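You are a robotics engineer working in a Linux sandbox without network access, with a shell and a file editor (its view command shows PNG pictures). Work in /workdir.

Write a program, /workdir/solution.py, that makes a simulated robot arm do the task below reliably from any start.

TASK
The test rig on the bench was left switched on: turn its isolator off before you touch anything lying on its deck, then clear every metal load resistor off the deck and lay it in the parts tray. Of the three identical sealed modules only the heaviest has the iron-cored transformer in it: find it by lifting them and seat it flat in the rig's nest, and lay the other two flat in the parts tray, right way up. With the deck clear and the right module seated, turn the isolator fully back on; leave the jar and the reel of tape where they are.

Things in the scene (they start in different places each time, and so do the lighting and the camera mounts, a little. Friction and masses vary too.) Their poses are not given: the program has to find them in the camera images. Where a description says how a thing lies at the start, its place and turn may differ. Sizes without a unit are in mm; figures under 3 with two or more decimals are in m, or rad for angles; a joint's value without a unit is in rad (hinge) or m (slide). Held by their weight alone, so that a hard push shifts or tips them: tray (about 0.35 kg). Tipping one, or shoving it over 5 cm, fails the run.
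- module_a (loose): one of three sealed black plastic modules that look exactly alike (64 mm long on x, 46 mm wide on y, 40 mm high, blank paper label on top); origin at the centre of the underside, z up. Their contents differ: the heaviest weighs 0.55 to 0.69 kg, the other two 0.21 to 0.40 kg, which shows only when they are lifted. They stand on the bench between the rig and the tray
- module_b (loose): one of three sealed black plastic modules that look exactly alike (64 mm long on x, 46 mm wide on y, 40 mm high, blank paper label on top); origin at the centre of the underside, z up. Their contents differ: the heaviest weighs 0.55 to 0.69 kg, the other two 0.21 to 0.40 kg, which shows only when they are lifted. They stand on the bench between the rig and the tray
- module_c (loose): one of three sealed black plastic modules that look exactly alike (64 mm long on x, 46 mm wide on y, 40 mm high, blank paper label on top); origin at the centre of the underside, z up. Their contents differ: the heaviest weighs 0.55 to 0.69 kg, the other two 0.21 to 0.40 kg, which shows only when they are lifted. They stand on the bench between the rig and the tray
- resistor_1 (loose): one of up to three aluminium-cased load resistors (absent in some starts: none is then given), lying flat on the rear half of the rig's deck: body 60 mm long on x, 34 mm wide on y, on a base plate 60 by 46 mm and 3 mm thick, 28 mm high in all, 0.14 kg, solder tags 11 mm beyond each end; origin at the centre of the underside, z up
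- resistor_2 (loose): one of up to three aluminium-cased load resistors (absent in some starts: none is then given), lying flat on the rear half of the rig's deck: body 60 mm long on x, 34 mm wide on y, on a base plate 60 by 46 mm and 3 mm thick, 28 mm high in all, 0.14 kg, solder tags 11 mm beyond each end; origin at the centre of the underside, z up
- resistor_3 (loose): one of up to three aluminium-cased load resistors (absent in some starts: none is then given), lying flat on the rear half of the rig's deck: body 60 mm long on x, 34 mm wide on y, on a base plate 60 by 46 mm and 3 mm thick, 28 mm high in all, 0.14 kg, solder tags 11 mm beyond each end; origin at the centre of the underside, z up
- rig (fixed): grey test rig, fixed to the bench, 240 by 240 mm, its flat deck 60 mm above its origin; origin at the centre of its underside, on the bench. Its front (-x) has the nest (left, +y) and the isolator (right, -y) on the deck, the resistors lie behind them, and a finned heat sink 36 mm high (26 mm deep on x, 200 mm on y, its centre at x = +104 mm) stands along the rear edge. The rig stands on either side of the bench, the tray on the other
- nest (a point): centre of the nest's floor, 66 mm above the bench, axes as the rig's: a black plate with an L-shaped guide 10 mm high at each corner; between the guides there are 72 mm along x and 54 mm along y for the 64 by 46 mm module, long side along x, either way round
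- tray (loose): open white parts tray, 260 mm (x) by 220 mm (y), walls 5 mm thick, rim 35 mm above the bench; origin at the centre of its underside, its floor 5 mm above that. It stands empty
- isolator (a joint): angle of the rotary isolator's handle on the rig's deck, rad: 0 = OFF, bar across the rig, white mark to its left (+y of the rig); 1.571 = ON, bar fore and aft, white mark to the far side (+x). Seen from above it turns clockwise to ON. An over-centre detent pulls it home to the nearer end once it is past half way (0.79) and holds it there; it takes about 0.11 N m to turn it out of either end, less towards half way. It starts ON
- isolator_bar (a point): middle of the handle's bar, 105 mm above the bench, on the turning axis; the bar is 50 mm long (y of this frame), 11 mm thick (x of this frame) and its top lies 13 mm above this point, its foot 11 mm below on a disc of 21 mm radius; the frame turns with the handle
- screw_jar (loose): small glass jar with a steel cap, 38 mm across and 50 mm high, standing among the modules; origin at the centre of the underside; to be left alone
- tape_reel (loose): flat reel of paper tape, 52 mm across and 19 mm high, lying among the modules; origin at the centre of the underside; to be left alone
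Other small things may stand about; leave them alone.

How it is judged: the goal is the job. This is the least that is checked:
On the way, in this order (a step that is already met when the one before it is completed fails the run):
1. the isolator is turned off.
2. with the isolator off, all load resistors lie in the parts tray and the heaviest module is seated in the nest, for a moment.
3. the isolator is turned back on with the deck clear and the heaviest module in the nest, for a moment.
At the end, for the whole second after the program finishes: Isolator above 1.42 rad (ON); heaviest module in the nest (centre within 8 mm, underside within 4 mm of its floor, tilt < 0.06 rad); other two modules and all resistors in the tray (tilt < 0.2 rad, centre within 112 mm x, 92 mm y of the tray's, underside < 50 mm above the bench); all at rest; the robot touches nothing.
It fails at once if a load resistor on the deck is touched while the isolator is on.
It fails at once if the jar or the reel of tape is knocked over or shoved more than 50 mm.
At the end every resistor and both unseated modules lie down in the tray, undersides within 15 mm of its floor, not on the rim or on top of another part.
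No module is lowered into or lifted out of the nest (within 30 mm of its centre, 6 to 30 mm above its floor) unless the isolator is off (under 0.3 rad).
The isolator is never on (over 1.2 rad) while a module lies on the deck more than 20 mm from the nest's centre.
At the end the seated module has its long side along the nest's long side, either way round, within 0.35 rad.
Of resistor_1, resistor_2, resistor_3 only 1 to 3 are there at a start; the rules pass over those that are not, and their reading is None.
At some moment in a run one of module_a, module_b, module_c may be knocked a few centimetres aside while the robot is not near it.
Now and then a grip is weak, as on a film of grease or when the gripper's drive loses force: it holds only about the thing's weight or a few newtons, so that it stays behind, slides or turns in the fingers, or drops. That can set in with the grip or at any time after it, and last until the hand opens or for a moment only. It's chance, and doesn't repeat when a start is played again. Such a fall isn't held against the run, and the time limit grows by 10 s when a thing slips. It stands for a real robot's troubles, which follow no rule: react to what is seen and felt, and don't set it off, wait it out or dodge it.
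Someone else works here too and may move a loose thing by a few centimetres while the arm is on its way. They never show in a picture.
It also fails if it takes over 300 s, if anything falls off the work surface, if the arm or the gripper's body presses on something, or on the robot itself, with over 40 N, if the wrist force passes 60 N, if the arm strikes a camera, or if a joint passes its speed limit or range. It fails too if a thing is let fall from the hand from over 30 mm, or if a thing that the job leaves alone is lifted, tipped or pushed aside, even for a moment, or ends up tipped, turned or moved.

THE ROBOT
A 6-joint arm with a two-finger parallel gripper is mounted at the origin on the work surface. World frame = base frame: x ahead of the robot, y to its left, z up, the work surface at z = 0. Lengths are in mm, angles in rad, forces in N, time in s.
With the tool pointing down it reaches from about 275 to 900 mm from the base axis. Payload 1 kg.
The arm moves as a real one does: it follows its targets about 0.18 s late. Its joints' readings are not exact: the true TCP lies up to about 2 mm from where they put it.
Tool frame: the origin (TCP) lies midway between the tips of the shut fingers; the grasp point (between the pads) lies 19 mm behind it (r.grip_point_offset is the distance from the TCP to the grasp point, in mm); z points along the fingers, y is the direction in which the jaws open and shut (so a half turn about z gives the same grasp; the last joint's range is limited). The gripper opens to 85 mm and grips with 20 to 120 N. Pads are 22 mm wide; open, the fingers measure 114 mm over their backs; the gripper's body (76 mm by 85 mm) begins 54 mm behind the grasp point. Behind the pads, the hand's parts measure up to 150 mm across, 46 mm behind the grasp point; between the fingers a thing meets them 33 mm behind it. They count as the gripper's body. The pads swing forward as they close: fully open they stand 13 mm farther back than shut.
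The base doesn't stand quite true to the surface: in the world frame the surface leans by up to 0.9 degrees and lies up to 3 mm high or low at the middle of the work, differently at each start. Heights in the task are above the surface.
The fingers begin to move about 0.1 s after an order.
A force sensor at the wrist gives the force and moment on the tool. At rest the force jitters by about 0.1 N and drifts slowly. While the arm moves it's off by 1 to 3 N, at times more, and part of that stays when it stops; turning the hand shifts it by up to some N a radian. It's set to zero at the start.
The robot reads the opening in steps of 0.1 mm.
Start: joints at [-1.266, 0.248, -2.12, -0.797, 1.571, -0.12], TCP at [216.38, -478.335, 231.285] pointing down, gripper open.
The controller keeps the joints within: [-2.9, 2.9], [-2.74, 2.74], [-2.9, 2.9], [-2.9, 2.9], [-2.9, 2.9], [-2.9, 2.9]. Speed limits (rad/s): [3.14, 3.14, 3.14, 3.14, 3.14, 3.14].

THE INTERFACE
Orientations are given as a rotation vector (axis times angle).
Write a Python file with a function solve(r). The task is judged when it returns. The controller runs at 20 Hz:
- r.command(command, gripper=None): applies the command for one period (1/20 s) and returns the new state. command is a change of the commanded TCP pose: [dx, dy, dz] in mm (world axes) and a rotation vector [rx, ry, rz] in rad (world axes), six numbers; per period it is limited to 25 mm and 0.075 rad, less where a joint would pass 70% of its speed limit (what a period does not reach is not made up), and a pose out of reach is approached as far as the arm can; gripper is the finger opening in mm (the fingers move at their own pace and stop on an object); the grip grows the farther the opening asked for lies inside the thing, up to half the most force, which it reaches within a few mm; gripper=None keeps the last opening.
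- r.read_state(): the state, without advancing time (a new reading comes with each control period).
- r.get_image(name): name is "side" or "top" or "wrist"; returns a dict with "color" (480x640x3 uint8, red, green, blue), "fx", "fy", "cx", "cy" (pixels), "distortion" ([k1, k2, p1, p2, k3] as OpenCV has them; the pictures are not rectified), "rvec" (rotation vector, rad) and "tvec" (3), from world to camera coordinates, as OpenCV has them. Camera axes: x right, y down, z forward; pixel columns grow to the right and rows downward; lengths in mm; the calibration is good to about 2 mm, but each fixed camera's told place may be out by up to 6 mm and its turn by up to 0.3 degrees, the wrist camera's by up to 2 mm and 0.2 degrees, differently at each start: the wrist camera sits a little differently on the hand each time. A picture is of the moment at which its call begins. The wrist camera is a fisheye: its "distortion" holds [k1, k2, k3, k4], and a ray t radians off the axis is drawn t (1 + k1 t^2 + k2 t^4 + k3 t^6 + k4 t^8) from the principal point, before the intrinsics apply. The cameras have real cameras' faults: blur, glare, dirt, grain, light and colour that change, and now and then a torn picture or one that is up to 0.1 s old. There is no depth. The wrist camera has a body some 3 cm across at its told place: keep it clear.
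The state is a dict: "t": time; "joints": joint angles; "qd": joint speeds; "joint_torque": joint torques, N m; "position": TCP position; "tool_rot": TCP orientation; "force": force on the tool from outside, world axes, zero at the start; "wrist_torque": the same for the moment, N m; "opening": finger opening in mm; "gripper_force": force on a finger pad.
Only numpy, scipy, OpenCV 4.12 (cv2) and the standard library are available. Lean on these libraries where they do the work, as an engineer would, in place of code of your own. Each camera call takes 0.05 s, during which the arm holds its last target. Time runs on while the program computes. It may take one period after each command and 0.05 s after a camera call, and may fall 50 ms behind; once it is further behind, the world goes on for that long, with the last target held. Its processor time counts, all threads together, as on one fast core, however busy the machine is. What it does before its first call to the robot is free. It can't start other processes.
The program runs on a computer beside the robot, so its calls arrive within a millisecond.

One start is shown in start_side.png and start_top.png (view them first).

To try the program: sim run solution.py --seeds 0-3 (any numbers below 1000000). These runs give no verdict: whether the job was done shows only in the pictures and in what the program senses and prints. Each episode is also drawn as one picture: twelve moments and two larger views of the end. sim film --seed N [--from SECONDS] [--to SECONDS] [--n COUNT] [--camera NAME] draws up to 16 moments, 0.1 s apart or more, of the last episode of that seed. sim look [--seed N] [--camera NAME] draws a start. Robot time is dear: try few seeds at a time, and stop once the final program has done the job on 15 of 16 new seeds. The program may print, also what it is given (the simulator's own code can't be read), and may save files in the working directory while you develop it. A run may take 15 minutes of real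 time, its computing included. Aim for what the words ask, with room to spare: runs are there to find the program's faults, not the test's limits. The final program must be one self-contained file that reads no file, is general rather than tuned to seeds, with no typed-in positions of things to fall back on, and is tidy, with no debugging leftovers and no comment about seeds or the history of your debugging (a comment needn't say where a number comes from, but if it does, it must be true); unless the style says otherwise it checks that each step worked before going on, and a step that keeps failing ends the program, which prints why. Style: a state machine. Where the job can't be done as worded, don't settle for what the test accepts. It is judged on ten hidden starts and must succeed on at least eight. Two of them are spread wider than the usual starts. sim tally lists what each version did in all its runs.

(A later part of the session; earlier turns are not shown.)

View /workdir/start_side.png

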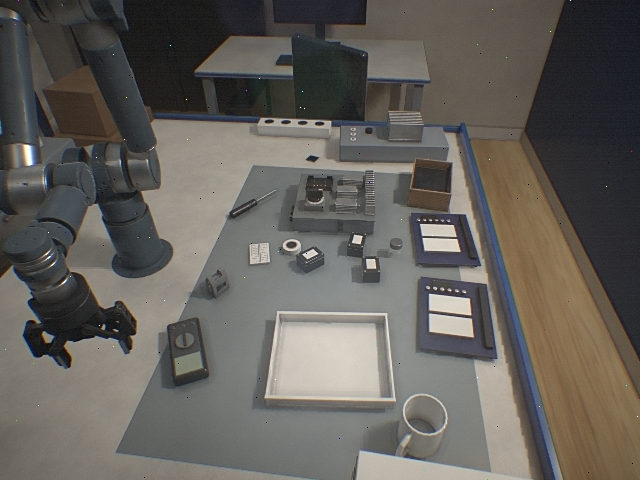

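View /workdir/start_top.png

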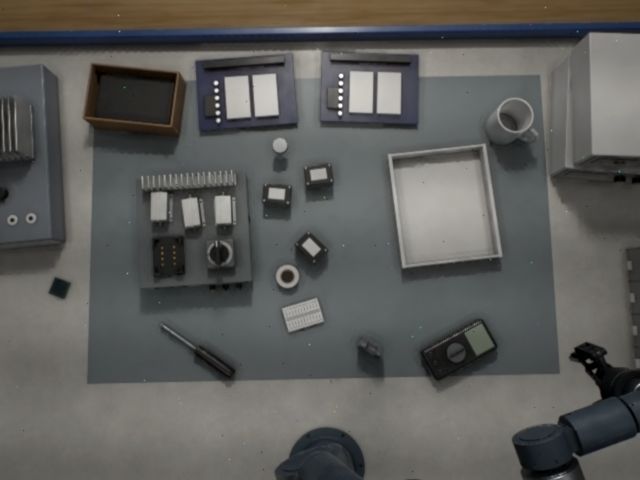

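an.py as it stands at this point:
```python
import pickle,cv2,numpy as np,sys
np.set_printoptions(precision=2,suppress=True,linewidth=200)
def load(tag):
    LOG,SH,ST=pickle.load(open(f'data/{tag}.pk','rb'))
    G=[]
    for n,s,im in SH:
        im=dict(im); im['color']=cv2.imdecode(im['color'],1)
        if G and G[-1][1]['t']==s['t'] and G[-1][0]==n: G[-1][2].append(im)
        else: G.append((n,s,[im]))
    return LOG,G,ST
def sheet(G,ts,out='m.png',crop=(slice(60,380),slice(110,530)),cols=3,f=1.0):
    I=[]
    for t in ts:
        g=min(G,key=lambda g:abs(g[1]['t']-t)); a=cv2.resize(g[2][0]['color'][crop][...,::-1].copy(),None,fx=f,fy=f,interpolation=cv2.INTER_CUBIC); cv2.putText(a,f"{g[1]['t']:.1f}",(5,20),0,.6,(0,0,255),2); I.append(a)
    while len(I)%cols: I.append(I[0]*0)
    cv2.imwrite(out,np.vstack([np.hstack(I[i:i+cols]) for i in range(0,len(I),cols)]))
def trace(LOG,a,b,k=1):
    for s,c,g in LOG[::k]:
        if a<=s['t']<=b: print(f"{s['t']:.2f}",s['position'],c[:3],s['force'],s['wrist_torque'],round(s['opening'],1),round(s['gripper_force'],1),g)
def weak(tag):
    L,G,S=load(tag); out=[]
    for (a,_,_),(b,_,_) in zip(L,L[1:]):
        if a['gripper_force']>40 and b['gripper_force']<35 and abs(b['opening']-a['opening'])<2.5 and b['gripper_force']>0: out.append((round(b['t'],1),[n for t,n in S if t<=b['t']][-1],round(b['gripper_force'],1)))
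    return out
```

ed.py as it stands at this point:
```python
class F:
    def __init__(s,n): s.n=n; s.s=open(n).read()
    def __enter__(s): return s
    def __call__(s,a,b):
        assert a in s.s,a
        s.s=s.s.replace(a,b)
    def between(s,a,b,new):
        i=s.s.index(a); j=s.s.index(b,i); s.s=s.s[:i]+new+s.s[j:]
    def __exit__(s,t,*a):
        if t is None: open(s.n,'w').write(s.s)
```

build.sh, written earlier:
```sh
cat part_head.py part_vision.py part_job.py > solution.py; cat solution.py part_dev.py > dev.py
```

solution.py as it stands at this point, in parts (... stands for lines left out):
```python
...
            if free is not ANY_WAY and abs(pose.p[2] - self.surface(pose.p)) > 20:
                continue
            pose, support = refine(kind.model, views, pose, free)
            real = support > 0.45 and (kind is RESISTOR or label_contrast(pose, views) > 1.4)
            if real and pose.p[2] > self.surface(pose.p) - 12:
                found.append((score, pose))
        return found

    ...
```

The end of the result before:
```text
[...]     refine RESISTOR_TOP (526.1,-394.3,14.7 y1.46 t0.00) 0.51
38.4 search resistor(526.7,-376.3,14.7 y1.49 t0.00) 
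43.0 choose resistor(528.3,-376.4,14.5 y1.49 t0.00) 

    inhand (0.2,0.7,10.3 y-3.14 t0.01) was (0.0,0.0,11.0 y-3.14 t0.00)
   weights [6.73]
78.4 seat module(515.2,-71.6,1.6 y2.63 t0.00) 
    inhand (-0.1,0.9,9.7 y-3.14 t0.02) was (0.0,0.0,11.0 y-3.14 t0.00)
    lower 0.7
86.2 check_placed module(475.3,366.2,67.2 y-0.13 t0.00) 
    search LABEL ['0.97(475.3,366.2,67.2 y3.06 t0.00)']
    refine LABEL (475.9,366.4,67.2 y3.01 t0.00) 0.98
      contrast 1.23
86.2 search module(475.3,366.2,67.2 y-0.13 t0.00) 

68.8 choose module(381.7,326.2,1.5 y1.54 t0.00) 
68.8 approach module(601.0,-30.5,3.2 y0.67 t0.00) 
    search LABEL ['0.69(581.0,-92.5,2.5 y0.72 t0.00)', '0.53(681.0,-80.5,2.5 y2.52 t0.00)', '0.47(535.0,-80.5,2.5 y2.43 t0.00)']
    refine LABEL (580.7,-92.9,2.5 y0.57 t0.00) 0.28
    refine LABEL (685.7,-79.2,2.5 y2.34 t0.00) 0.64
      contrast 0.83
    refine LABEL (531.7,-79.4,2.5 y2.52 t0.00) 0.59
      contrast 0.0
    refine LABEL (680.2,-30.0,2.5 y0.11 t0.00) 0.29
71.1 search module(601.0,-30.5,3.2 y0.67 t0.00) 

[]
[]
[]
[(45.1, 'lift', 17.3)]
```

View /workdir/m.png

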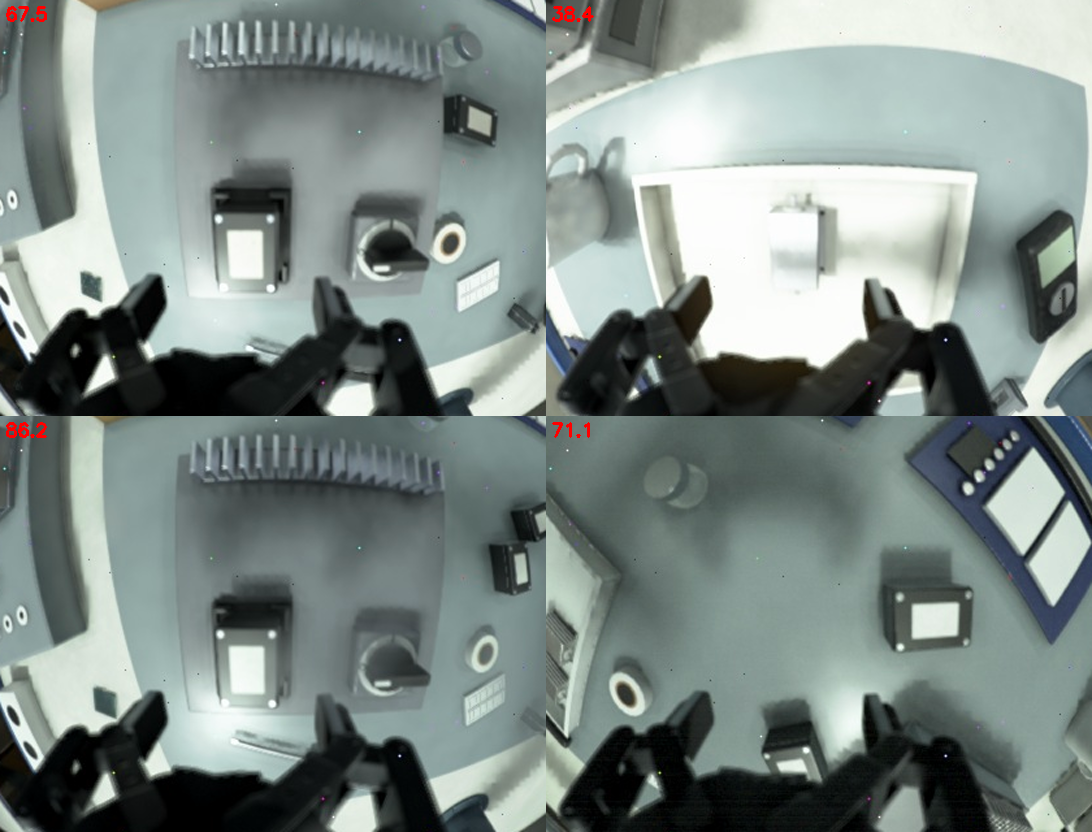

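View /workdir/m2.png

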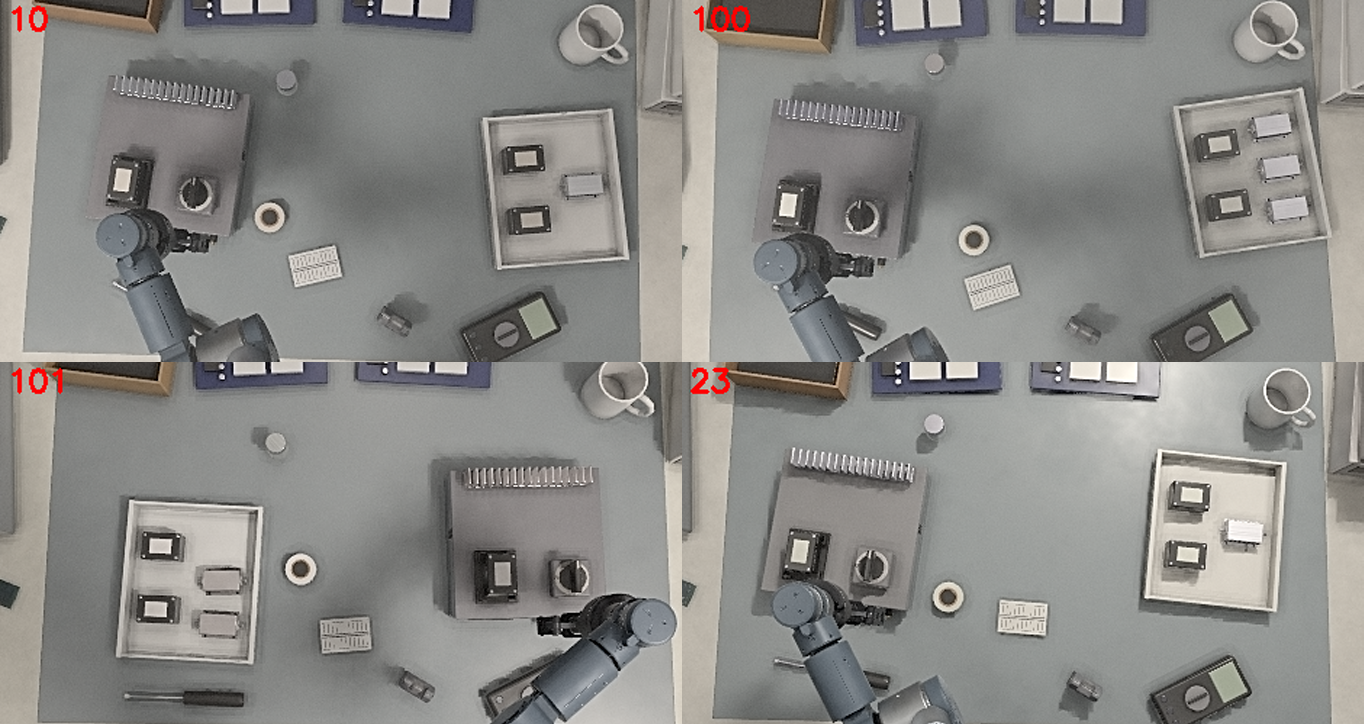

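```bash
cd /workdir; grep -E '^[0-9]|search LABEL|weights' data/3103.txt | sed -n '3,34p' | cut -c1-170;  python3 -c "
from an import *
L,G,S=load(3103); trace(L,44.9,46.6,3)"; python3 - <<'E'
from ed import F
with F('part_job.py') as r:
    r('''            real = support > 0.45 and (kind is RESISTOR or label_contrast(pose, views) > 1.4)
            if real and pose.p[2] > self.surface(pose.p) - 12:
''','''            if kind is MODULE and label_contrast(pose, views) < (1.15 if support > 0.92 else 1.4):
                continue
            if support > 0.45 and pose.p[2] > self.surface(pose.p) - 12:
''')
E
sh build.sh; awk 'length>120' solution.py; sed -n '1,470p' solution.py
```

```bash
cd /workdir; sed -n '/^# -* the job/,$p' solution.py
```

```text
    search LABEL ['0.95(514.0,-87.8,-4.9 y0.99 t0.00)', '0.87(602.0,-29.8,-4.9 y0.63 t0.00)', '0.83(788.0,-17.8,-4.9 y1.62 t0.00)', '0.81(696.0,-85.8,-4.9 y2.34 t0.00)', 
    search LABEL ['0.98(514.0,-89.8,0.1 y0.99 t0.00)', '0.96(602.0,-29.8,0.1 y0.63 t0.00)', '0.95(694.0,-85.8,0.1 y2.34 t0.00)', '0.81(786.0,-15.8,0.1 y1.62 t0.00)', '0.6
    search LABEL ['0.97(692.0,-85.8,5.1 y2.34 t0.00)', '0.97(514.0,-91.8,5.1 y0.99 t0.00)', '0.95(600.0,-31.8,5.1 y0.63 t0.00)', '0.79(784.0,-15.8,5.1 y1.62 t0.00)', '0.6
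13.4 switch_off  
25.5 choose  
25.5 approach resistor(526.9,-350.4,62.7 y0.10 t0.00) 
27.0 grip resistor(526.5,-355.3,62.4 y-0.04 t0.00) room 9.0 op 52 w 34
29.9 lift resistor(526.5,-355.3,62.4 y-0.04 t0.00) 
   weights []
30.8 lay_in_tray resistor(526.5,-355.3,62.4 y-0.04 t0.00) 
39.5 check_placed resistor(427.1,222.8,2.9 y1.54 t0.00) 
39.5 choose resistor(431.0,221.7,2.9 y1.60 t0.00) 
39.5 approach resistor(532.6,-224.3,61.2 y-0.04 t0.00) 
42.2 grip resistor(532.5,-225.9,62.0 y3.10 t0.00) room 9.0 op 52 w 34
44.9 lift resistor(532.5,-225.9,62.0 y3.10 t0.00) 
   weights []
45.9 lay_in_tray resistor(532.5,-225.9,62.0 y3.10 t0.00) 
53.9 check_placed resistor(355.2,225.3,1.5 y1.54 t0.00) 
53.9 choose resistor(358.1,224.8,1.5 y1.53 t0.00) 
53.9 approach module(513.8,-89.1,-0.7 y0.96 t0.00) 
    search LABEL ['0.98(567.8,-47.1,1.0 y0.72 t0.00)', '0.97(515.8,-91.1,1.0 y0.99 t0.00)', '0.71(555.8,-103.1,1.0 y0.90 t0.00)', '0.61(469.8,-107.1,1.0 y0.27 t0.00)', '0
56.0 approach module(567.7,-46.6,1.0 y0.73 t0.00) 
    search LABEL ['0.98(567.7,-46.6,1.9 y0.72 t0.00)', '0.97(517.7,-92.6,1.9 y0.99 t0.00)', '0.77(557.7,-102.6,1.9 y0.81 t0.00)', '0.63(609.7,13.4,1.9 y2.79 t0.00)', '0.5
57.2 grip module(567.7,-47.0,1.9 y0.73 t0.00) room 6.6 op 64 w 46
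60.1 lift module(567.7,-47.0,1.9 y0.73 t0.00) 
   weights [2.24]
61.5 lay_in_tray module(567.7,-47.0,1.9 y0.73 t0.00) 
68.8 check_placed module(378.6,324.5,1.5 y1.54 t0.00) 
    search LABEL ['0.98(382.6,326.5,1.5 y1.53 t0.00)']
68.8 choose module(381.7,326.2,1.5 y1.54 t0.00) 
68.8 approach module(601.0,-30.5,3.2 y0.67 t0.00) 
    search LABEL ['0.69(581.0,-92.5,2.5 y0.72 t0.00)', '0.53(681.0,-80.5,2.5 y2.52 t0.00)', '0.47(535.0,-80.5,2.5 y2.43 t0.00)']
44.96 [ 533.37 -225.67   70.18] [0.   0.   0.12] [-1.32 -1.57  1.38] [ 0.1   0.02 -0.09] 32.7 64.7 None
45.11 [ 533.23 -225.66   70.03] [0.   0.   1.65] [-0.8  -1.27  0.7 ] [-0.03 -0.09 -0.08] 33.7 17.3 None
45.26 [ 531.97 -224.99   70.35] [0.   0.   2.14] [-1.25 -1.41 -1.29] [ 0.02 -0.01 -0.09] 33.8 12.3 None
45.41 [ 532.21 -225.07   76.96] [0.   0.   1.07] [-1.65 -1.78 -1.77] [ 0.02 -0.03 -0.1 ] 32.2 66.2 None
45.56 [ 532.26 -225.08   82.28] [0. 0. 0.] [-1.61 -1.69 -0.28] [ 0.04 -0.04 -0.09] 32.2 66.2 None
45.71 [ 531.99 -224.93   83.61] [0. 0. 0.] [-1.24 -1.71 -1.43] [ 0.04 -0.02 -0.1 ] 32.2 66.2 None
45.86 [ 531.92 -224.89   83.82] [0. 0. 0.] [-1.76 -1.89 -1.36] [ 0.03 -0.03 -0.1 ] 32.2 66.2 None
46.01 [ 532.48 -225.2    84.33] [0.   0.   1.63] [-1.46 -1.67 -1.71] [ 0.02 -0.03 -0.09] 32.2 66.2 None
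46.16 [ 532.04 -224.98   86.62] [0.   0.   6.74] [-1.38 -1.22 -2.56] [ 0.04 -0.03 -0.11] 32.2 66.2 None
46.31 [ 532.77 -225.36  100.72] [0.   0.   3.56] [-1.08 -1.96 -1.56] [ 0.05 -0.01 -0.09] 32.2 66.2 None
46.46 [ 533.97 -225.99  116.37] [-0.08  0.15  0.02] [-0.76 -1.24 -0.8 ] [ 0.04 -0.03 -0.1 ] 32.2 66.2 None
"""Switch the test rig off, clear its deck, seat the heaviest module, and switch it on again.

The top camera finds the rig and the tray roughly. Everything else is measured by fitting edge models to
wrist pictures, and contact and weight come from the wrist force sensor. The job itself is the state
machine in class Job. Units: mm, rad, N, s.
"""
from collections import Counter
from copy import copy
from dataclasses import dataclass, field
from enum import Enum, auto
from itertools import product

import cv2
import numpy as np
from scipy.ndimage import gaussian_filter1d
from scipy.spatial.transform import Rotation

# The rig, in its own frame, and the tray.
DECK = 60
NEST_AT, NEST_FLOOR, NEST_PLATE = (-55, 55), 66, (84, 66)
ISOLATOR_AT, RING_Z, BAR_TOP = (-60, -60), 86, 118
OFF, ON = 0.0, np.pi / 2
TRAY_FLOOR, TRAY_RIM = 5, 35

HEAVY_FROM = 4.65       # N, half way between the heaviest light module and the lightest heavy one

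# The robot.
PERIOD = 0.05
OPEN = 85
CAMERA_IN_TOOL = np.array([77.0, 21.0, 0.0])    # nominal; only used to choose viewpoints
WRIST_RANGE = 2.7       # how far the last joint is used, either way
MID_REACH = 560         # distance from the base at which the work is centred
FIRM_GRIP = 35          # N on a pad; a sound grip gives about 60

# Vision.
FAINT_EDGE = 0.008      # relative change of brightness per mm that only just counts as an edge
SLIDE, SLIDE_AND_RISE, ANY_WAY = (0, 1, 5), (0, 1, 2, 5), range(6)
HALF_TURN = np.arange(0, np.pi, 0.09)
PLAUSIBLE, CONVINCING = 0.42, 0.66      # search scores: for a part where one is expected, and elsewhere

TIME_LIMIT = 290
MAX_TRIES = 6


# ---------------------------------------------------------------- poses

def wrap(angle, period=2 * np.pi):
    return (angle + period / 2) % period - period / 2


def turn(rotvec):
    return Rotation.from_rotvec(rotvec).as_matrix()


def rotvec_of(matrix):
    return Rotation.from_matrix(matrix).as_rotvec()


class Pose:
    """A frame: origin p and axes R."""

    def __init__(self, p, R):
        self.p, self.R = np.array(p, float), np.array(R, float)

    @staticmethod
    def flat(x, y, z, yaw=0.0):
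        return Pose([x, y, z], turn([0, 0, yaw]))

    @staticmethod
    def down(x, y, z, yaw=0.0):
        """A tool frame that points straight down."""
        return Pose([x, y, z], turn([0, 0, yaw]) @ np.diag([1.0, -1.0, -1.0]))

    @property
    def yaw(self):
        return np.arctan2(self.R[1, 0], self.R[0, 0])

    @property
    def tilt(self):
        return np.arccos(min(1.0, abs(self.R[2, 2])))

    def __matmul__(self, other):
        return Pose(self.apply(other.p), self.R @ other.R)

    def apply(self, points):
        return np.asarray(points, float) @ self.R.T + self.p

    def inverse(self):
        return Pose(-self.R.T @ self.p, self.R.T)

    def at_height(self, z):
        return Pose([self.p[0], self.p[1], z], self.R)

    def distance(self, other):
        """Horizontal distance between the origins."""
        return np.linalg.norm(self.p[:2] - other.p[:2])


# ---------------------------------------------------------------- edge models
# A model is a table of short horizontal edge pieces, one to a row:
# x, y, z, outward normal nx, ny, half length, polarity.

BRIGHT, DARK, EITHER = -1, 1, 0     # what the inside of an outline is, against its outside


def rectangle(length, width, z, polarity, count, at=(0, 0)):
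    """count pieces to each side, so that all four sides matter alike."""
    rows = []
    for nx, ny, reach, span in ((1, 0, length, width), (-1, 0, length, width),
                                (0, 1, width, length), (0, -1, width, length)):
        step = 0.9 * span / count
        for s in (np.arange(count) - (count - 1) / 2) * step:
            rows.append([at[0] + nx * reach / 2 - ny * s, at[1] + ny * reach / 2 + nx * s, z,
                         nx, ny, step / 2, polarity])
    return np.array(rows)


def circle(radius, z, polarity, at=(0, 0), count=20):
    angles = np.arange(count) * 2 * np.pi / count
    return np.array([[at[0] + radius * c, at[1] + radius * s, z, c, s, 2 * radius / count, polarity]
                     for c, s in zip(np.cos(angles), np.sin(angles))])


PINS = np.vstack([circle(2.6, NEST_FLOOR + 0.5, BRIGHT, (NEST_AT[0] + x, NEST_AT[1] + y), 4)
                  for x in (-18, -6, 6, 18) for y in (-13, 13)])
RING = np.vstack([circle(21, RING_Z + 5, DARK, ISOLATOR_AT), circle(26.5, RING_Z, BRIGHT, ISOLATOR_AT)])
RIG_FINE = np.vstack([PINS, RING])
RIG_COARSE = np.vstack([rectangle(*NEST_PLATE, NEST_FLOOR, DARK, 9, NEST_AT), RING])
TRAY_OUTLINE = rectangle(260, 225, TRAY_RIM, BRIGHT, 12)      # the rim as it measures in the pictures
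TRAY = np.vstack([TRAY_OUTLINE, rectangle(250, 210, TRAY_RIM, DARK, 8)])
LABEL = rectangle(36.4, 24.4, 40, BRIGHT, 6)
RESISTOR_TOP = rectangle(60, 34, 28, EITHER, 6)
RESISTOR_UNDERSIDE = rectangle(60, 46, 28, EITHER, 6)
JAR = circle(18, 50, EITHER)
REEL = np.vstack([circle(26, 19, BRIGHT), circle(13, 19, DARK, count=12)])


# ---------------------------------------------------------------- vision

class View:
    """A few pictures from one camera at rest, merged into one grey image."""

    def __init__(self, shots, tool=None, visible=None):
        grey = np.mean([s["color"] @ np.float32([0.5, 0.4, 0.1]) for s in shots], axis=0).astype(np.float32)
        smooth = cv2.medianBlur(grey, 3)
        self.grey = np.where(np.abs(grey - smooth) > 25, smooth, grey)      # drops hot and dead pixels
        shot = shots[-1]
        self.focal = np.array([shot["fx"], shot["fy"]])
        self.middle = np.array([shot["cx"], shot["cy"]])
        self.distortion = np.asarray(shot["distortion"])
        self.R = turn(shot["rvec"])
        self.told = -self.R.T @ np.asarray(shot["tvec"])
        self.centre = self.told
        self.tool = tool
        self.visible = np.ones(grey.shape, np.uint8) if visible is None else visible

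    def correct(self, offset):
        """Moves the wrist camera from its told place by an offset in tool axes."""
        self.centre = self.told + self.tool.R @ offset
        return self

    def within(self, visible):
        """The same view with another part of the picture in use."""
        view = copy(self)
        view.visible = visible
        return view

    def sample(self, points):
        """Grey values at a 2-D array of world points, and which of them can be seen."""
        ray = (points - self.centre) @ self.R.T
        if self.tool is None:
            scale = 1 / ray[..., 2]         # the top camera is a plain pinhole
        else:
            radius = np.hypot(ray[..., 0], ray[..., 1]) + 1e-9
            angle = np.arctan2(radius, ray[..., 2])
            scale = angle * np.polyval([*self.distortion[::-1], 1], angle ** 2) / radius
        pixels = (ray[..., :2] * scale[..., None] * self.focal + self.middle).astype(np.float32)
        steep = self.centre[2] - points[..., 2] > np.linalg.norm((points - self.centre)[..., :2], axis=-1)
        return (cv2.remap(self.grey, pixels, None, cv2.INTER_CUBIC, borderMode=cv2.BORDER_REPLICATE),
                steep & (cv2.remap(self.visible, pixels, None, cv2.INTER_NEAREST) > 0))


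def direction(x, y, signed):
    """Two channels for a direction; if it is not signed, its angle is doubled, so that opposites agree."""
    return np.stack([x, y] if signed else [x * x - y * y, 2 * x * y], axis=-1)


def edge_field(views, xs, ys, z, signed, faint):
    """Edge directions on a level plane, averaged over the views."""
    grid = np.stack([*np.meshgrid(xs, ys), np.full((len(ys), len(xs)), z)], axis=-1)
    total, count = 0.0, 0.0
    for view in views:
        grey, seen = view.sample(grid)
        level = cv2.GaussianBlur(np.log(np.maximum(grey, 0) + 20), (0, 0), 0.8)
        gx, gy = (cv2.Sobel(level, cv2.CV_32F, *d, scale=1 / 8) for d in ((1, 0), (0, 1)))
        size = np.sqrt(gx * gx + gy * gy + (faint * (xs[1] - xs[0])) ** 2)
        total = total + seen[..., None] * direction(gx / size, gy / size, signed)
        count = count + seen
    return (total / np.maximum(count, 1)[..., None]).astype(np.float32)


def edge_kernel(pieces, yaw, half, cell):
    """The pieces, turned by yaw, drawn as a template for edge_field."""
    spin = turn([0, 0, yaw])[:2, :2]
    nx, ny = spin @ pieces[:, 3:5].T
    signed = pieces[0, 6] != EITHER
    value = direction(nx, ny, signed) * (pieces[:, 6:7] if signed else 1)
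    kernel = np.zeros((2 * half + 1, 2 * half + 1, 2), np.float32)
    for s in np.linspace(-0.8, 0.8, 5):
        points = pieces[:, :2] @ spin.T + s * pieces[:, 5:6] * np.column_stack([-ny, nx])
        column, row = np.round(points / cell).astype(int).T + half
        np.add.at(kernel, (row, column), value / 5)
    return kernel


def search(model, views, centre, reach, yaws, cell, count=1, allowed=None, faint=FAINT_EDGE):
    """The best places of a model standing level within reach (x, y) of centre: [(score, pose)], best first."""
    half = int(np.hypot(model[:, 0], model[:, 1]).max() / cell) + 4
    nx, ny = (np.broadcast_to(reach, 2) / cell).astype(int)
    xs = centre[0] + cell * np.arange(-nx - half, nx + half + 1)
    ys = centre[1] + cell * np.arange(-ny - half, ny + half + 1)
    scores = 0.0
    for z in np.unique(model[:, 2]):
        pieces = model[model[:, 2] == z]
        field = edge_field(views, xs, ys, centre[2] + z, pieces[0, 6] != EITHER, faint)
        scores = scores + np.array([cv2.matchTemplate(field, edge_kernel(pieces, yaw, half, cell), cv2.TM_CCORR)
                                    for yaw in yaws])
    best, best_yaw = scores.max(axis=0) / len(model), scores.argmax(axis=0)
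    x, y = np.meshgrid(xs[half:-half], ys[half:-half])
    if allowed is not None:
        best[~allowed(np.dstack([x, y]))] = -1
    found = []
    for _ in range(count):
        at = np.unravel_index(best.argmax(), best.shape)
        found.append((float(best[at]), Pose.flat(x[at], y[at], centre[2], yaws[best_yaw[at]])))
        best[np.hypot(x - x[at], y - y[at]) < 38] = -1
    return found


def measure_edges(model, view, pose, reach):
    """For each piece: how far along its normal the edge is seen, and a weight (0 if there is no edge)."""
    step = 0.4
    offsets = np.arange(-reach - 2, reach + 2.01, step)
    normal = np.column_stack([model[:, 3:5], np.zeros(len(model))])
    along = np.cross([0, 0, 1], normal) * model[:, 5:6]
    points = (model[:, None, None, :3] + np.linspace(-0.8, 0.8, 5)[:, None, None] * along[:, None, None]
              + offsets[:, None] * normal[:, None, None])
    grey, seen = view.sample(pose.apply(points).reshape(len(model), -1, 3))
    profile = grey.reshape(len(model), 5, -1).mean(axis=1)
    slope = gaussian_filter1d(profile, 0.6 / step, axis=1, order=1, mode="nearest") / step
    slope = np.where(model[:, 6:7] == EITHER, np.abs(slope), slope * model[:, 6:7])
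    before, middle, after = slope[:, :-2], slope[:, 1:-1], slope[:, 2:]
    inner = offsets[1:-1]
    peaks = (middle > before) & (middle >= after) & (middle > 0) & (np.abs(inner) <= reach)
    pick = np.arange(len(model)), (peaks * middle * np.exp(-(inner / reach) ** 2)).argmax(axis=1)
    bend = np.minimum(before[pick] - 2 * middle[pick] + after[pick], -1e-6)
    offset = inner[pick[1]] + step * np.clip((before[pick] - after[pick]) / (2 * bend), -1, 1)
    contrast = middle[pick] / (profile.mean(axis=1) + 20)
    seen = seen.all(axis=1)
    return offset, peaks[pick] * seen * contrast ** 2 / (contrast ** 2 + (2 * FAINT_EDGE) ** 2), seen


def refine(model, views, pose, free=SLIDE, reach=4.0, calibrate=False):
    """Fits a pose to the edges in the views; returns it and the share of pieces that fit in the best view.

    free lists the axes that may change: 0-2 shifts along, 3-5 turns about the model's own x, y, z.
    With calibrate, the place of the wrist camera on the hand is fitted too, and the views are corrected.
    """
    free = list(free)
    for span in (reach, (reach + 2) / 2, 2.0, 2.0):
        points = pose.apply(model[:, :3])
        normal, up = model[:, 3:5] @ pose.R[:, :2].T, pose.R[:, 2]
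        rows, measured = [], []
        for view in views:
            ray = points - view.centre
            gain = normal - up * (np.sum(ray * normal, axis=1) / (ray @ up))[:, None]
            motion = np.hstack([gain @ pose.R, np.cross(points - pose.p, gain) @ pose.R])[:, free]
            camera = -gain @ view.tool.R[:, :2] if calibrate else np.zeros((len(model), 2))
            rows.append(np.hstack([motion, camera, model[:, 6:7]]))     # last column: bright areas bloom
            measured.append(measure_edges(model, view, pose, span))
        jacobian = np.vstack(rows)
        offset, weight, seen = (np.concatenate(column) for column in zip(*measured))
        damping = np.diag([0.02 if axis < 3 else 10.0 for axis in free] + [0.05, 0.05, 1.0])
        change = np.zeros(jacobian.shape[1])
        for spread in (span, span / 2, 0.7, 0.7):
            trust = weight / (1 + ((offset - jacobian @ change) / spread) ** 2)
            change = np.linalg.solve(jacobian.T * trust @ jacobian + damping, jacobian.T @ (trust * offset))
        twist = np.zeros(6)
        twist[free] = change[:len(free)]
        pose = pose @ Pose(twist[:3], turn(twist[3:]))
        if calibrate:
            for view in views:
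                view.centre = view.centre + view.tool.R[:, :2] @ change[-3:-1]
    support = (weight * (np.abs(offset - jacobian @ change) < 1.3)).reshape(len(views), -1).sum(axis=1)
    return pose, np.max(support / np.maximum(seen.reshape(len(views), -1).sum(axis=1), 0.7 * len(model)))


def clutter(view, pose):
    """The share of a tray's floor, were it at this pose, that shows clear edges; an empty tray has next to none."""
    span = np.arange(-70, 71, 3.0)
    field = edge_field([view], pose.p[0] + span, pose.p[1] + span, pose.p[2], True, 3 * FAINT_EDGE)
    return np.mean(np.linalg.norm(field, axis=-1) > 0.6)


def locate_rig(views, guess):
    """Fits the rig near a rough guess, height included, and corrects the views' camera position with it."""
    yaws = guess.yaw + np.arange(-0.12, 0.13, 0.03)
    _, pose = max((search(RIG_FINE, views, guess.p + [0, 0, dz], 24, yaws, 2.0)[0] for dz in (-8, -4, 0, 4, 8)),
                  key=lambda found: found[0])
    return refine(RIG_FINE, views, pose, SLIDE_AND_RISE, calibrate=True)


def label_contrast(pose, views):
    """How many times brighter a module's label is than the lid on all four sides of it, in the best view."""
    along = np.linspace(-1, 1, 7)
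    lines = [(14 * along, y) for y in (-6, 6)] + [(14 * along, y) for y in (-17.5, 17.5)]
    lines += [(x, 9 * along) for x in (-24, 24)]
    points = pose.apply([np.column_stack(np.broadcast_arrays(x, y, 40)) for x, y in lines])
    best = 0.0
    for view in views:
        grey, seen = view.sample(points)
        if seen.mean() > 0.8:
            level = grey.mean(axis=1) + 10
            best = max(best, level[:2].min() / level[2:].max())
    return best


def upside_down(resistor, views):
    """Whether a resistor found at this pose shows its base plate rather than its narrower top."""
    as_upright = refine(RESISTOR_TOP, views, resistor, SLIDE_AND_RISE)[1]
    as_inverted = max(refine(RESISTOR_UNDERSIDE, views, resistor @ Pose.flat(0, y, 0), SLIDE_AND_RISE)[1]
                      for y in (-6, 6))
    return as_inverted > max(as_upright + 0.1, 0.85)


def handle_angle(view, rig):
    """The isolator's angle, from the white mark on its bar, and how well the mark stands out."""
    angles = np.arange(-0.3, 1.9, 0.02)
    radii = np.linspace(12, 16, 5)[:, None]
    points = np.stack([ISOLATOR_AT[0] + radii * np.sin(angles), ISOLATOR_AT[1] + radii * np.cos(angles),
                       np.full((5, len(angles)), BAR_TOP)], axis=-1)
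    profile = gaussian_filter1d(view.sample(rig.apply(points))[0].mean(axis=0), 4, mode="nearest")
    return angles[profile.argmax()], profile.max() / (np.median(profile) + 10)


def wrist_mask(last_row, last_row_between):
    """The part of the wrist picture above last_row, and between the fingers above last_row_between."""
    mask = cv2.circle(np.zeros((480, 640), np.uint8), (320, 235), 260, 1, -1)
    mask[last_row:] = 0
    mask[last_row:last_row_between, 246:350] = 1
    return mask


PAST_OPEN_HAND, PAST_HELD_PART, ONTO_HELD_PART = wrist_mask(264, 326), wrist_mask(222, 222), wrist_mask(264, 345)


# ---------------------------------------------------------------- the arm

class Blocked(Exception):
    """The hand met something where it expected free space."""


class Dropped(Exception):
    """The part is no longer between the fingers."""


class GiveUp(Exception):
    """The job cannot be finished."""


def wrist_angle(pose):
    """Roughly the last joint's angle (negated), and the first joint's, for a downward tool pose."""
    base = np.arctan2(pose.p[1], pose.p[0]) - np.arcsin(63 / np.hypot(*pose.p[:2]))
    return wrap(pose.yaw - base), base


def unwound_yaw(pose):
    """The tool's yaw on the branch that the last joint can reach."""
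    return sum(wrist_angle(pose))


class Arm:
    """Smooth, force-guarded Cartesian motion, the gripper and the cameras."""

    def __init__(self, robot):
        self.robot = robot
        self.state = robot.read_state()
        self.target = self.pose
        self.held_width = None
        self.camera_offset = np.zeros(3)

    @property
    def pose(self):
        return Pose(self.state["position"], turn(self.state["tool_rot"]))

    def step(self, target=None, opening=None):
        target = self.target if target is None else target
        change = np.concatenate([target.p - self.target.p, rotvec_of(target.R @ self.target.R.T)])
        self.state = self.robot.command(change, opening)
        self.target = target
        if self.held_width is not None and self.state["opening"] < self.held_width - 6:
            self.held_width = None
            raise Dropped

    def mean_force(self, periods):
        readings = []
        for _ in range(periods):
            self.step()
            readings.append(self.state["force"])
        return np.mean(readings, axis=0)

    def settle(self, watch=lambda: None):
        for count in range(24):
            before = self.state["position"]
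            self.step()
            watch()
            if (count >= 3 and np.linalg.norm(self.state["position"] - before) < 0.2
                    and np.abs(self.state["qd"]).max() < 0.02):
                return

    def halt(self):
        """Takes back the motion that the lagging arm has not made yet."""
        here = self.pose
        for _ in range(4):
            shift, spin = here.p - self.target.p, rotvec_of(here.R @ self.target.R.T)
            share = min(1, 20 / (np.linalg.norm(shift) + 1e-9), 0.06 / (np.linalg.norm(spin) + 1e-9))
            self.step(Pose(self.target.p + share * shift, turn(share * spin) @ self.target.R))

    def follow(self, path, goal, speed, limit=18.0, spin=1.3, settle=True):
        """Moves the TCP along a polyline while turning to the goal's axes; raises Blocked at a force over limit."""
        start, rest_force = self.target, self.state["force"]
        swing = unwound_yaw(goal) - unwound_yaw(start)
        lean = rotvec_of(turn([0, 0, -swing]) @ goal.R @ start.R.T)
        along = np.append(0, np.cumsum(np.linalg.norm(np.diff(path, axis=0), axis=1) + 1e-9))
        cruise = np.hypot(along[-1] / speed, np.hypot(swing, np.linalg.norm(lean)) / spin)
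        rates = np.convolve(np.ones(int(cruise / PERIOD) + 1), np.hanning(8 + min(4, int(along[-1] / 60)))[1:-1])
        excess = [0.0]

        def watch():
            excess.append(np.linalg.norm(self.state["force"] - rest_force) / limit)
            if min(excess[-2:]) > 1 or excess[-1] > 2:
                self.halt()
                raise Blocked

        for s in np.cumsum(rates) / rates.sum():
            self.step(Pose([np.interp(s * along[-1], along, axis) for axis in np.transpose(path)],
                           turn([0, 0, s * swing]) @ turn(s * lean) @ start.R))
            watch()
        if settle:
            self.settle(watch)

    def move(self, goal, speed=200, **options):
        self.follow([self.target.p, goal.p], goal, speed, **options)

    def trim(self):
        """At rest in free space: removes any standing error between the target and the measured pose."""
        goal, here = self.target, self.pose
        if np.linalg.norm(goal.p - here.p) > 2.0 or np.linalg.norm(rotvec_of(goal.R @ here.R.T)) > 0.012:
            self.target = here
            self.move(goal)

    def lower(self, goal, slow_from):
        """Lowers a held part until it touches down or is past the goal; returns its height above the goal."""
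        free = self.mean_force(2)[2]
        try:
            self.move(goal.at_height(min(self.target.p[2], goal.p[2] + slow_from)), 70, limit=7, settle=False)
        except Blocked:
            return self.pose.p[2] - goal.p[2]
        while self.target.p[2] > goal.p[2] - 8 and self.state["force"][2] - free < 4:
            self.step(self.target.at_height(self.target.p[2] - 14 * PERIOD))
```

```text
# ---------------------------------------------------------------- the job

class State(Enum):
    FIND_FIXTURES = auto()
    SURVEY = auto()
    SWITCH_OFF = auto()
    CHOOSE = auto()
    APPROACH = auto()
    GRIP = auto()
    LIFT = auto()
    PUT_BACK = auto()
    LAY_IN_TRAY = auto()
    SEAT = auto()
    CHECK_PLACED = auto()
    SEARCH = auto()
    NOTE_DROP = auto()
    BACK_OFF = auto()
    INSPECT = auto()
    SWITCH_ON = auto()
    DONE = auto()


class Job:
    """The state machine. Each State has a method of the same name, which returns the next State."""

    def __init__(self, robot):
        self.arm = Arm(robot)
        self.start = self.arm.pose
        self.scene = None
        self.tries = Counter()
        self.interrupted = None         # the state in which the hand last met something
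        self.part = None                # the part in work
        self.grasp = None
        self.in_hand = None             # the held part's pose in the tool frame
        self.extra_lift = 0.0           # added to the carrying height once the held part has brushed something
        self.empty_force = 0.0          # vertical force just before the fingers closed

    def run(self):
        state = State.FIND_FIXTURES
        while state is not State.DONE:
            if self.arm.state["t"] > TIME_LIMIT:
                raise GiveUp(f"out of time in {state.name}")
            try:
                state = getattr(self, state.name.lower())()
            except Dropped:
                state = State.NOTE_DROP
            except Blocked:
                self.setback(f"the hand met something in {state.name}")
                if state is not State.BACK_OFF:
                    self.interrupted = state
                state = State.BACK_OFF

    def setback(self, why, subject=None):
        """Notes a step that did not work, and ends the job if it keeps happening."""
        print(f"{self.arm.state['t']:.1f} s: {why}")
        self.tries[why, subject] += 1
        if self.tries[why, subject] >= MAX_TRIES:
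            raise GiveUp(f"{why}, {MAX_TRIES} times")

    # ---- motions

    def level(self, pose):
        """The pose set down flat on whatever is under it."""
        return Pose.flat(*pose.p[:2], self.scene.surface(pose.p), pose.yaw)

    def rise(self, z, **options):
        if z > self.arm.target.p[2] + 1:
            self.arm.move(self.arm.target.at_height(z), **options)

    def easiest(self, tools, swing=0.0):
        """Of equivalent tool poses, the best for the wrist (also after a further swing) and for its camera."""
        def effort(tool):
            angle = wrist_angle(tool)[0]
            strained = max(abs(angle), abs(angle + swing)) > WRIST_RANGE
            camera_outside = abs(tool.apply(CAMERA_IN_TOOL)[1]) > 470      # tall equipment stands at the sides
            return strained, camera_outside, abs(angle - wrist_angle(self.arm.target)[0]) + 0.5 * abs(angle)
        return min(tools, key=effort)

    def either_way(self, tool, swing=0.0):
        return self.easiest([tool, tool @ Pose.flat(0, 0, 0, np.pi)], swing)

    def above(self, grip, gap):
        """A gripping pose drawn back along the fingers until the TCP is a gap above the part."""
        return grip @ Pose.flat(0, 0, self.part.kind.grip_height - self.part.kind.height - gap)

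    def tool_for(self, place):
        """The tool pose that puts the held part at a place, either way round."""
        return self.easiest([place @ Pose.flat(0, 0, 0, yaw) @ self.in_hand.inverse() for yaw in (0, np.pi)])

    def travel(self, goal):
        """Takes the hand, and what it holds, over everything to the goal, or to a safe height above it."""
        if np.allclose(self.arm.target.p, goal.p, atol=0.5) and np.allclose(self.arm.target.R, goal.R, atol=0.01):
            return
        holding = self.arm.held_width is not None
        route = self.scene.plan_route(self.arm.target.p, goal.p, self.part if holding else None,
                                      self.in_hand.p[2] + self.extra_lift if holding else 0.0)
        self.rise(route[0, 2] - 4, speed=150, settle=False)
        self.arm.follow(np.vstack([self.arm.target.p, route[2:]]), goal, 280 if holding else 440)
        self.arm.trim()

    def view_from(self, frame, x, y, height, yaw=0.0):
        """A wrist view with the camera above (x, y) of a frame and the TCP at a height above the bench."""
        camera = Pose.flat(*frame.p[:2], self.scene.bench(frame.p), frame.yaw) @ Pose.down(x, y, height, yaw)
        tool = camera @ Pose(-CAMERA_IN_TOOL, np.eye(3))
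        if np.hypot(*tool.p[:2]) < 300:
            tool.p[:2] *= 300 / np.hypot(*tool.p[:2])
        self.travel(tool)
        return self.arm.look()

    def let_go(self, opening):
        """Opens the fingers just enough, rises clear of the surroundings and opens them fully."""
        self.arm.fingers(opening)
        above = self.scene.plan_route(self.arm.target.p, self.arm.target.p)[0, 2]
        self.rise(max(above, self.part.pose.p[2] + self.part.kind.height + 40), limit=25, settle=False)
        self.arm.fingers(OPEN)
        self.arm.settle()

    # ---- looking

    def tray_views(self):
        tray = self.scene.tray
        return [self.view_from(Pose.flat(*tray.p), 20, y, 150) for y in self.nearer_first(tray, 55)]

    def deck_views(self):
        return [self.view_from(self.scene.rig, x, y, 150) for x, y in ((65, 0), (-25, 55), ISOLATOR_AT)]

    def nearer_first(self, frame, y):
        return (y, -y) if self.arm.target.p[1] > frame.p[1] else (-y, y)

    def measure_in_hand(self, view):
        """The held module's pose in the tool frame, or None if it cannot be made out."""
        views = [view.within(ONTO_HELD_PART)]
        pitch = 4 if self.grasp.width == MODULE.width else 3    # the pads let it turn about this axis only
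        best, best_support = None, 0.6
        for lean, slid in product((0, -0.3, 0.3), (0, 8, 16, 24)):
            guess = view.tool @ Pose([0, 0, slid], turn([0, lean, 0])) @ self.in_hand
            pose, support = refine(LABEL, views, guess, (0, 1, 2, pitch), 5)
            if support > best_support + 0.05:
                best, best_support = view.tool.inverse() @ pose, support
            if best_support > 0.9:
                break
        return best

    def allow_for_slip(self, view):
        """Takes over the module's measured pose in the hand if it has slid or leans."""
        seen = self.measure_in_hand(view)
        if seen is not None and (seen.tilt > 0.08 or label_shift(seen, self.in_hand) > 4):
            self.in_hand = seen

    # ---- which module goes where

    def in_doubt(self):
        """The modules to weigh a second time, because the first readings do not single out a heavy one."""
        modules = self.scene.of_kind(MODULE)
        if not all(module.weights for module in modules):
            return []
        second, first = sorted(module.weight for module in modules)[-2:]
        if first > HEAVY_FROM and first - second > 0.8:
            return []
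        return [module for module in modules if len(module.weights) < 2]

    def belongs_in_nest(self, part):
        """By its own weight while some are unweighed; in the end by comparing all three."""
        modules = self.scene.of_kind(MODULE)
        if all(module.weights for module in modules):
            return part is max(modules, key=lambda module: module.weight)
        return bool(part.weights) and part.weight > HEAVY_FROM

    def is_home(self, part):
        if part.kind is MODULE and not part.weights:
            return False
        return self.scene.in_nest(part) if self.belongs_in_nest(part) else self.scene.in_tray(part)

    # ---- states

    def find_fixtures(self):
        if self.scene is not None:
            self.travel(self.start)     # out of the top camera's view
        top = [self.arm.look_from_top()]
        rig_score, rig = search(RIG_COARSE, top, (MID_REACH, 0, 0), (220, 480),
                                np.arange(-0.9, 0.91, 0.06), 3.0)[0]
        trays = search(TRAY_OUTLINE, top, (MID_REACH, -320 * np.sign(rig.p[1]), 0), (220, 200),
                       np.arange(-0.7, 0.71, 0.035), 4.0, 8, faint=2 * FAINT_EDGE)
        tray_score, tray = max(trays, key=lambda found: found[0] - 3 * clutter(top[0], found[1]))
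        if rig_score < 0.55 or tray_score < 0.3:
            self.setback("the top camera does not show the rig and the tray")
            return State.FIND_FIXTURES
        self.scene = Scene(rig, tray)
        return State.SURVEY

    def survey(self):
        scene = self.scene
        middle = Pose.flat(MID_REACH, (scene.rig.p[1] + scene.tray.p[1]) / 2, 0)

        def middle_views():
            spread = 40 + 25 * self.tries.total()       # each new attempt looks from other places
            return [self.view_from(middle, x, y, 140) for x, y in zip((-60, 110), self.nearer_first(middle, spread))]

        def rig_views():
            """One of them is a quarter turn from the others, which shows where the camera sits on the hand."""
            return [self.view_from(scene.rig, 35, -20 * order, 150, order * np.pi / 2)] + self.deck_views()

        order = 1 if scene.rig.p[1] > 0 else -1     # the arm starts on the right and works its way left
        rounds = [self.tray_views, middle_views, rig_views]
        of_tray, of_middle, of_deck = [take() for take in rounds[::order]][::order]

        rig, support = locate_rig(of_deck, scene.rig)
        offset = of_deck[0].tool.R.T @ (of_deck[0].centre - of_deck[0].told)
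        if support < 0.5 or np.linalg.norm(offset) > 6:
            self.setback("the wrist camera does not confirm the rig")
            return State.FIND_FIXTURES
        self.arm.camera_offset, scene.rig = offset, rig
        fault = scene.take_stock([view.correct(offset) for view in of_tray + of_middle + of_deck], of_tray, of_deck)
        if fault:
            self.setback(fault)
            return State.FIND_FIXTURES
        return State.SWITCH_OFF

    def turn_isolator(self, wanted):
        """Looks at the handle and turns it until it is seen at the wanted angle."""
        arm, rig = self.arm, self.scene.rig
        turned = False
        while True:
            angle, contrast = handle_angle(self.view_from(rig, *ISOLATOR_AT, 150), rig)
            if contrast < 1.2:
                self.setback("the isolator's mark cannot be seen")
                continue
            if abs(angle - wanted) < 0.2:
                return
            if turned:
                self.setback("the isolator did not turn")
            for end in (OFF, ON):
                angle = end if abs(angle - end) < 0.2 else angle
            swing = angle - wanted
            grip = self.either_way(rig @ Pose.down(*ISOLATOR_AT, BAR_TOP - 16, ON - angle), swing)
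            arm.step(opening=36)
            self.travel(grip.at_height(grip.p[2] + 36))
            arm.move(grip, 50, limit=10)
            arm.fingers(13)     # a loose fork: it turns the bar without straining against its axis
            try:
                arm.move(grip @ Pose.flat(0, 0, 0, -swing), limit=30, spin=1.1)
            finally:
                arm.fingers(36)
            self.rise(grip.p[2] + 40, settle=False)
            arm.fingers(OPEN)
            turned = True

    def switch_off(self):
        self.turn_isolator(OFF)
        return State.CHOOSE

    def choose(self):
        """Picks the next part: one the fingers fit round, resistors before modules, the heavy module last."""
        def priority(part):
            room = self.scene.plan_grasp(part).room
            return (min(room, 0), part.kind is RESISTOR, not self.belongs_in_nest(part),
                    min(room, 7) - 0.002 * part.pose.distance(self.arm.target))

        waiting = [part for part in self.scene.parts if not self.is_home(part) or part in self.in_doubt()]
        self.part = max(waiting, key=priority, default=None)
        return State.INSPECT if self.part is None else State.APPROACH

    def approach(self):
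        """Hovers over the part and looks again, until it is where the hand expects it."""
        scene, part = self.scene, self.part
        expected = self.either_way(scene.plan_grasp(part).tool)
        self.travel(self.above(expected, 40))
        if scene.lies_flat(part.pose) and not scene.find(part, [self.arm.look()], 80) and not part.located:
            return State.SEARCH
        self.grasp = scene.plan_grasp(part)
        self.grasp.tool = self.either_way(self.grasp.tool)
        if self.grasp.tool.distance(expected) > 12 or abs(wrap(self.grasp.tool.yaw - expected.yaw)) > 0.3:
            self.setback(f"the {part.kind.name} or a neighbour is not where it was", part)
            return State.APPROACH
        return State.GRIP

    def grip(self):
        arm, part, grasp = self.arm, self.part, self.grasp
        part.located = False
        above = self.above(grasp.tool, 8)
        arm.step(opening=grasp.opening)
        arm.move(above.at_height(arm.target.p[2]), settle=False)
        arm.move(above, 120, limit=10, settle=False)
        arm.move(grasp.tool, 50, limit=7)
        self.empty_force = arm.mean_force(6)[2]
        width = arm.fingers(grasp.width - 12)
        if abs(width - grasp.width) > 4:
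            self.setback(f"the fingers did not close on the {part.kind.name}", part)
            part.blocked_grips.append(grasp)
            self.let_go(grasp.opening)
            return State.SEARCH
        arm.held_width = grasp.width
        self.in_hand = grasp.tool.inverse() @ part.pose
        self.extra_lift = 0.0
        return State.LIFT

    def lift(self):
        """Lifts the part a little, checks that the grip holds it, and reads its weight."""
        arm, part = self.arm, self.part
        before = self.measure_in_hand(arm.look()) if part.kind is MODULE else None
        self.rise(arm.target.p[2] + 15, speed=45)
        weight = self.empty_force - arm.mean_force(8 if part.kind is MODULE else 3)[2]
        holds = weight > 0.5 and arm.state["gripper_force"] > FIRM_GRIP
        if holds and before is not None:
            after = self.measure_in_hand(arm.look())
            holds = after is not None and label_shift(before, after) < 4
        if not holds:
            self.setback(f"the grip on the {part.kind.name} is weak", part)
            return State.PUT_BACK
        if part.kind is MODULE:
            part.weights.append(weight)
        if part in self.in_doubt():
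            return State.PUT_BACK
        if not self.belongs_in_nest(part):
            return State.LAY_IN_TRAY
        occupied = any(other is not part and other.pose.distance(self.scene.nest) < 60 for other in self.scene.parts)
        return State.PUT_BACK if occupied else State.SEAT

    def put_back(self):
        self.arm.lower(self.grasp.tool, 5)
        self.let_go(self.grasp.opening)
        return State.CHOOSE

    def lay_in_tray(self):
        arm, scene, part = self.arm, self.scene, self.part
        opening, refused, last_height = self.grasp.width + 10, [], np.inf
        while True:
            spot = scene.plan_tray_spot(part, self.in_hand.inverse(), opening, refused)
            axes = self.tool_for(scene.tray @ spot).R
            self.travel(Pose(scene.tray.p - 45 * axes[:, 0], axes))     # from here three sides of the tray show
            view = arm.look()
            scene.follow_tray([view.within(PAST_HELD_PART)], held=part)
            if part.kind is MODULE:
                self.allow_for_slip(view)
            place = self.level(scene.tray @ spot)
            tool = self.tool_for(place)
            self.travel(tool)
            height = arm.lower(tool, 7)
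            if height < 20 or abs(height - last_height) < 4:    # as early in two places: the part hangs low
                break
            self.setback("something is in the way in the tray", part)
            refused.append(spot)
            last_height = height
        part.pose = place
        self.let_go(opening)
        return State.CHECK_PLACED

    def seat(self):
        arm, nest = self.arm, self.scene.nest
        self.travel(self.tool_for(nest))
        for x, y in ((0, 0), (3, 0), (-3, 0), (0, 3), (0, -3)):
            self.rise(self.tool_for(nest).p[2] + 22)
            self.allow_for_slip(arm.look())
            tool = self.tool_for(nest @ Pose.flat(x, y, 0))
            arm.move(tool.at_height(arm.target.p[2]))
            arm.trim()
            if arm.lower(tool, 16) < 5:
                break
        else:
            self.setback("the module stops short of the nest's floor")
        self.part.pose = nest
        self.let_go(self.grasp.width + 12)
        return State.CHECK_PLACED

    def check_placed(self):
        scene, part = self.scene, self.part
        return State.CHOOSE if scene.find(part, [self.arm.look()], 20) and self.is_home(part) else State.SEARCH

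    def search(self):
        """Looks for the part from several sides and at all heights, more widely each time it is not found."""
        scene, part = self.scene, self.part
        self.setback(f"looking for the {part.kind.name}", part)
        here = Pose.flat(*part.pose.p)
        for spread in (1.0, 1.6):
            views = [self.view_from(here, x * spread, y * spread, 145) for x, y in ((-45, 0), (25, 55), (25, -55))]
            if scene.find(part, views, 120 * spread, ANY_WAY):
                break
        else:
            raise GiveUp(f"a {part.kind.name} is lost, or has fallen over and cannot be stood up again")
        if part.kind is RESISTOR and upside_down(part.pose, views):
            raise GiveUp("a resistor has landed upside down and cannot be turned over")
        part.located = True
        return State.CHOOSE

    def note_drop(self):
        self.part.pose = self.level(self.arm.pose @ self.in_hand)
        self.setback(f"the {self.part.kind.name} left the fingers", self.part)
        self.arm.settle()
        self.let_go(self.grasp.opening)
        return State.SEARCH

    def back_off(self):
        """Rises away from an unexpected contact, then takes up the interrupted step again."""
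        self.rise(self.arm.target.p[2] + 35, limit=30)
        if self.arm.held_width is not None:
            self.extra_lift += 15
            return self.interrupted
        self.arm.fingers(OPEN)
        if self.interrupted is State.GRIP:
            self.part.blocked_grips.append(self.grasp)
        return self.interrupted if self.part is None else State.SEARCH

    def inspect(self):
        """Checks the tray and the deck afresh before the rig is switched on."""
        scene = self.scene
        of_tray = self.tray_views()
        scene.follow_tray(of_tray)
        of_deck = self.deck_views()
        for part in scene.parts:
            views = of_deck if scene.in_nest(part) else of_tray
            if not scene.find(part, views, 20, SLIDE_AND_RISE) and not part.located:
                self.part = part
                return State.SEARCH
        scene.parts += scene.resistors_on_deck(of_deck)
        if all(self.is_home(part) for part in scene.parts):
            return State.SWITCH_ON
        self.setback("the last check found a part out of place")
        return State.CHOOSE

    def switch_on(self):
        self.turn_isolator(ON)
        return State.DONE


def solve(r):
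    job = Job(r)
    try:
        job.run()
        weights = ", ".join(f"{module.weight:.1f} N" + (" (seated)" if job.scene.in_nest(module) else "")
                            for module in job.scene.of_kind(MODULE))
        print(f"Done after {job.arm.state['t']:.0f} s. The modules weigh {weights}.")
    except GiveUp as reason:
        print(f"Stopped: {reason}.")
```

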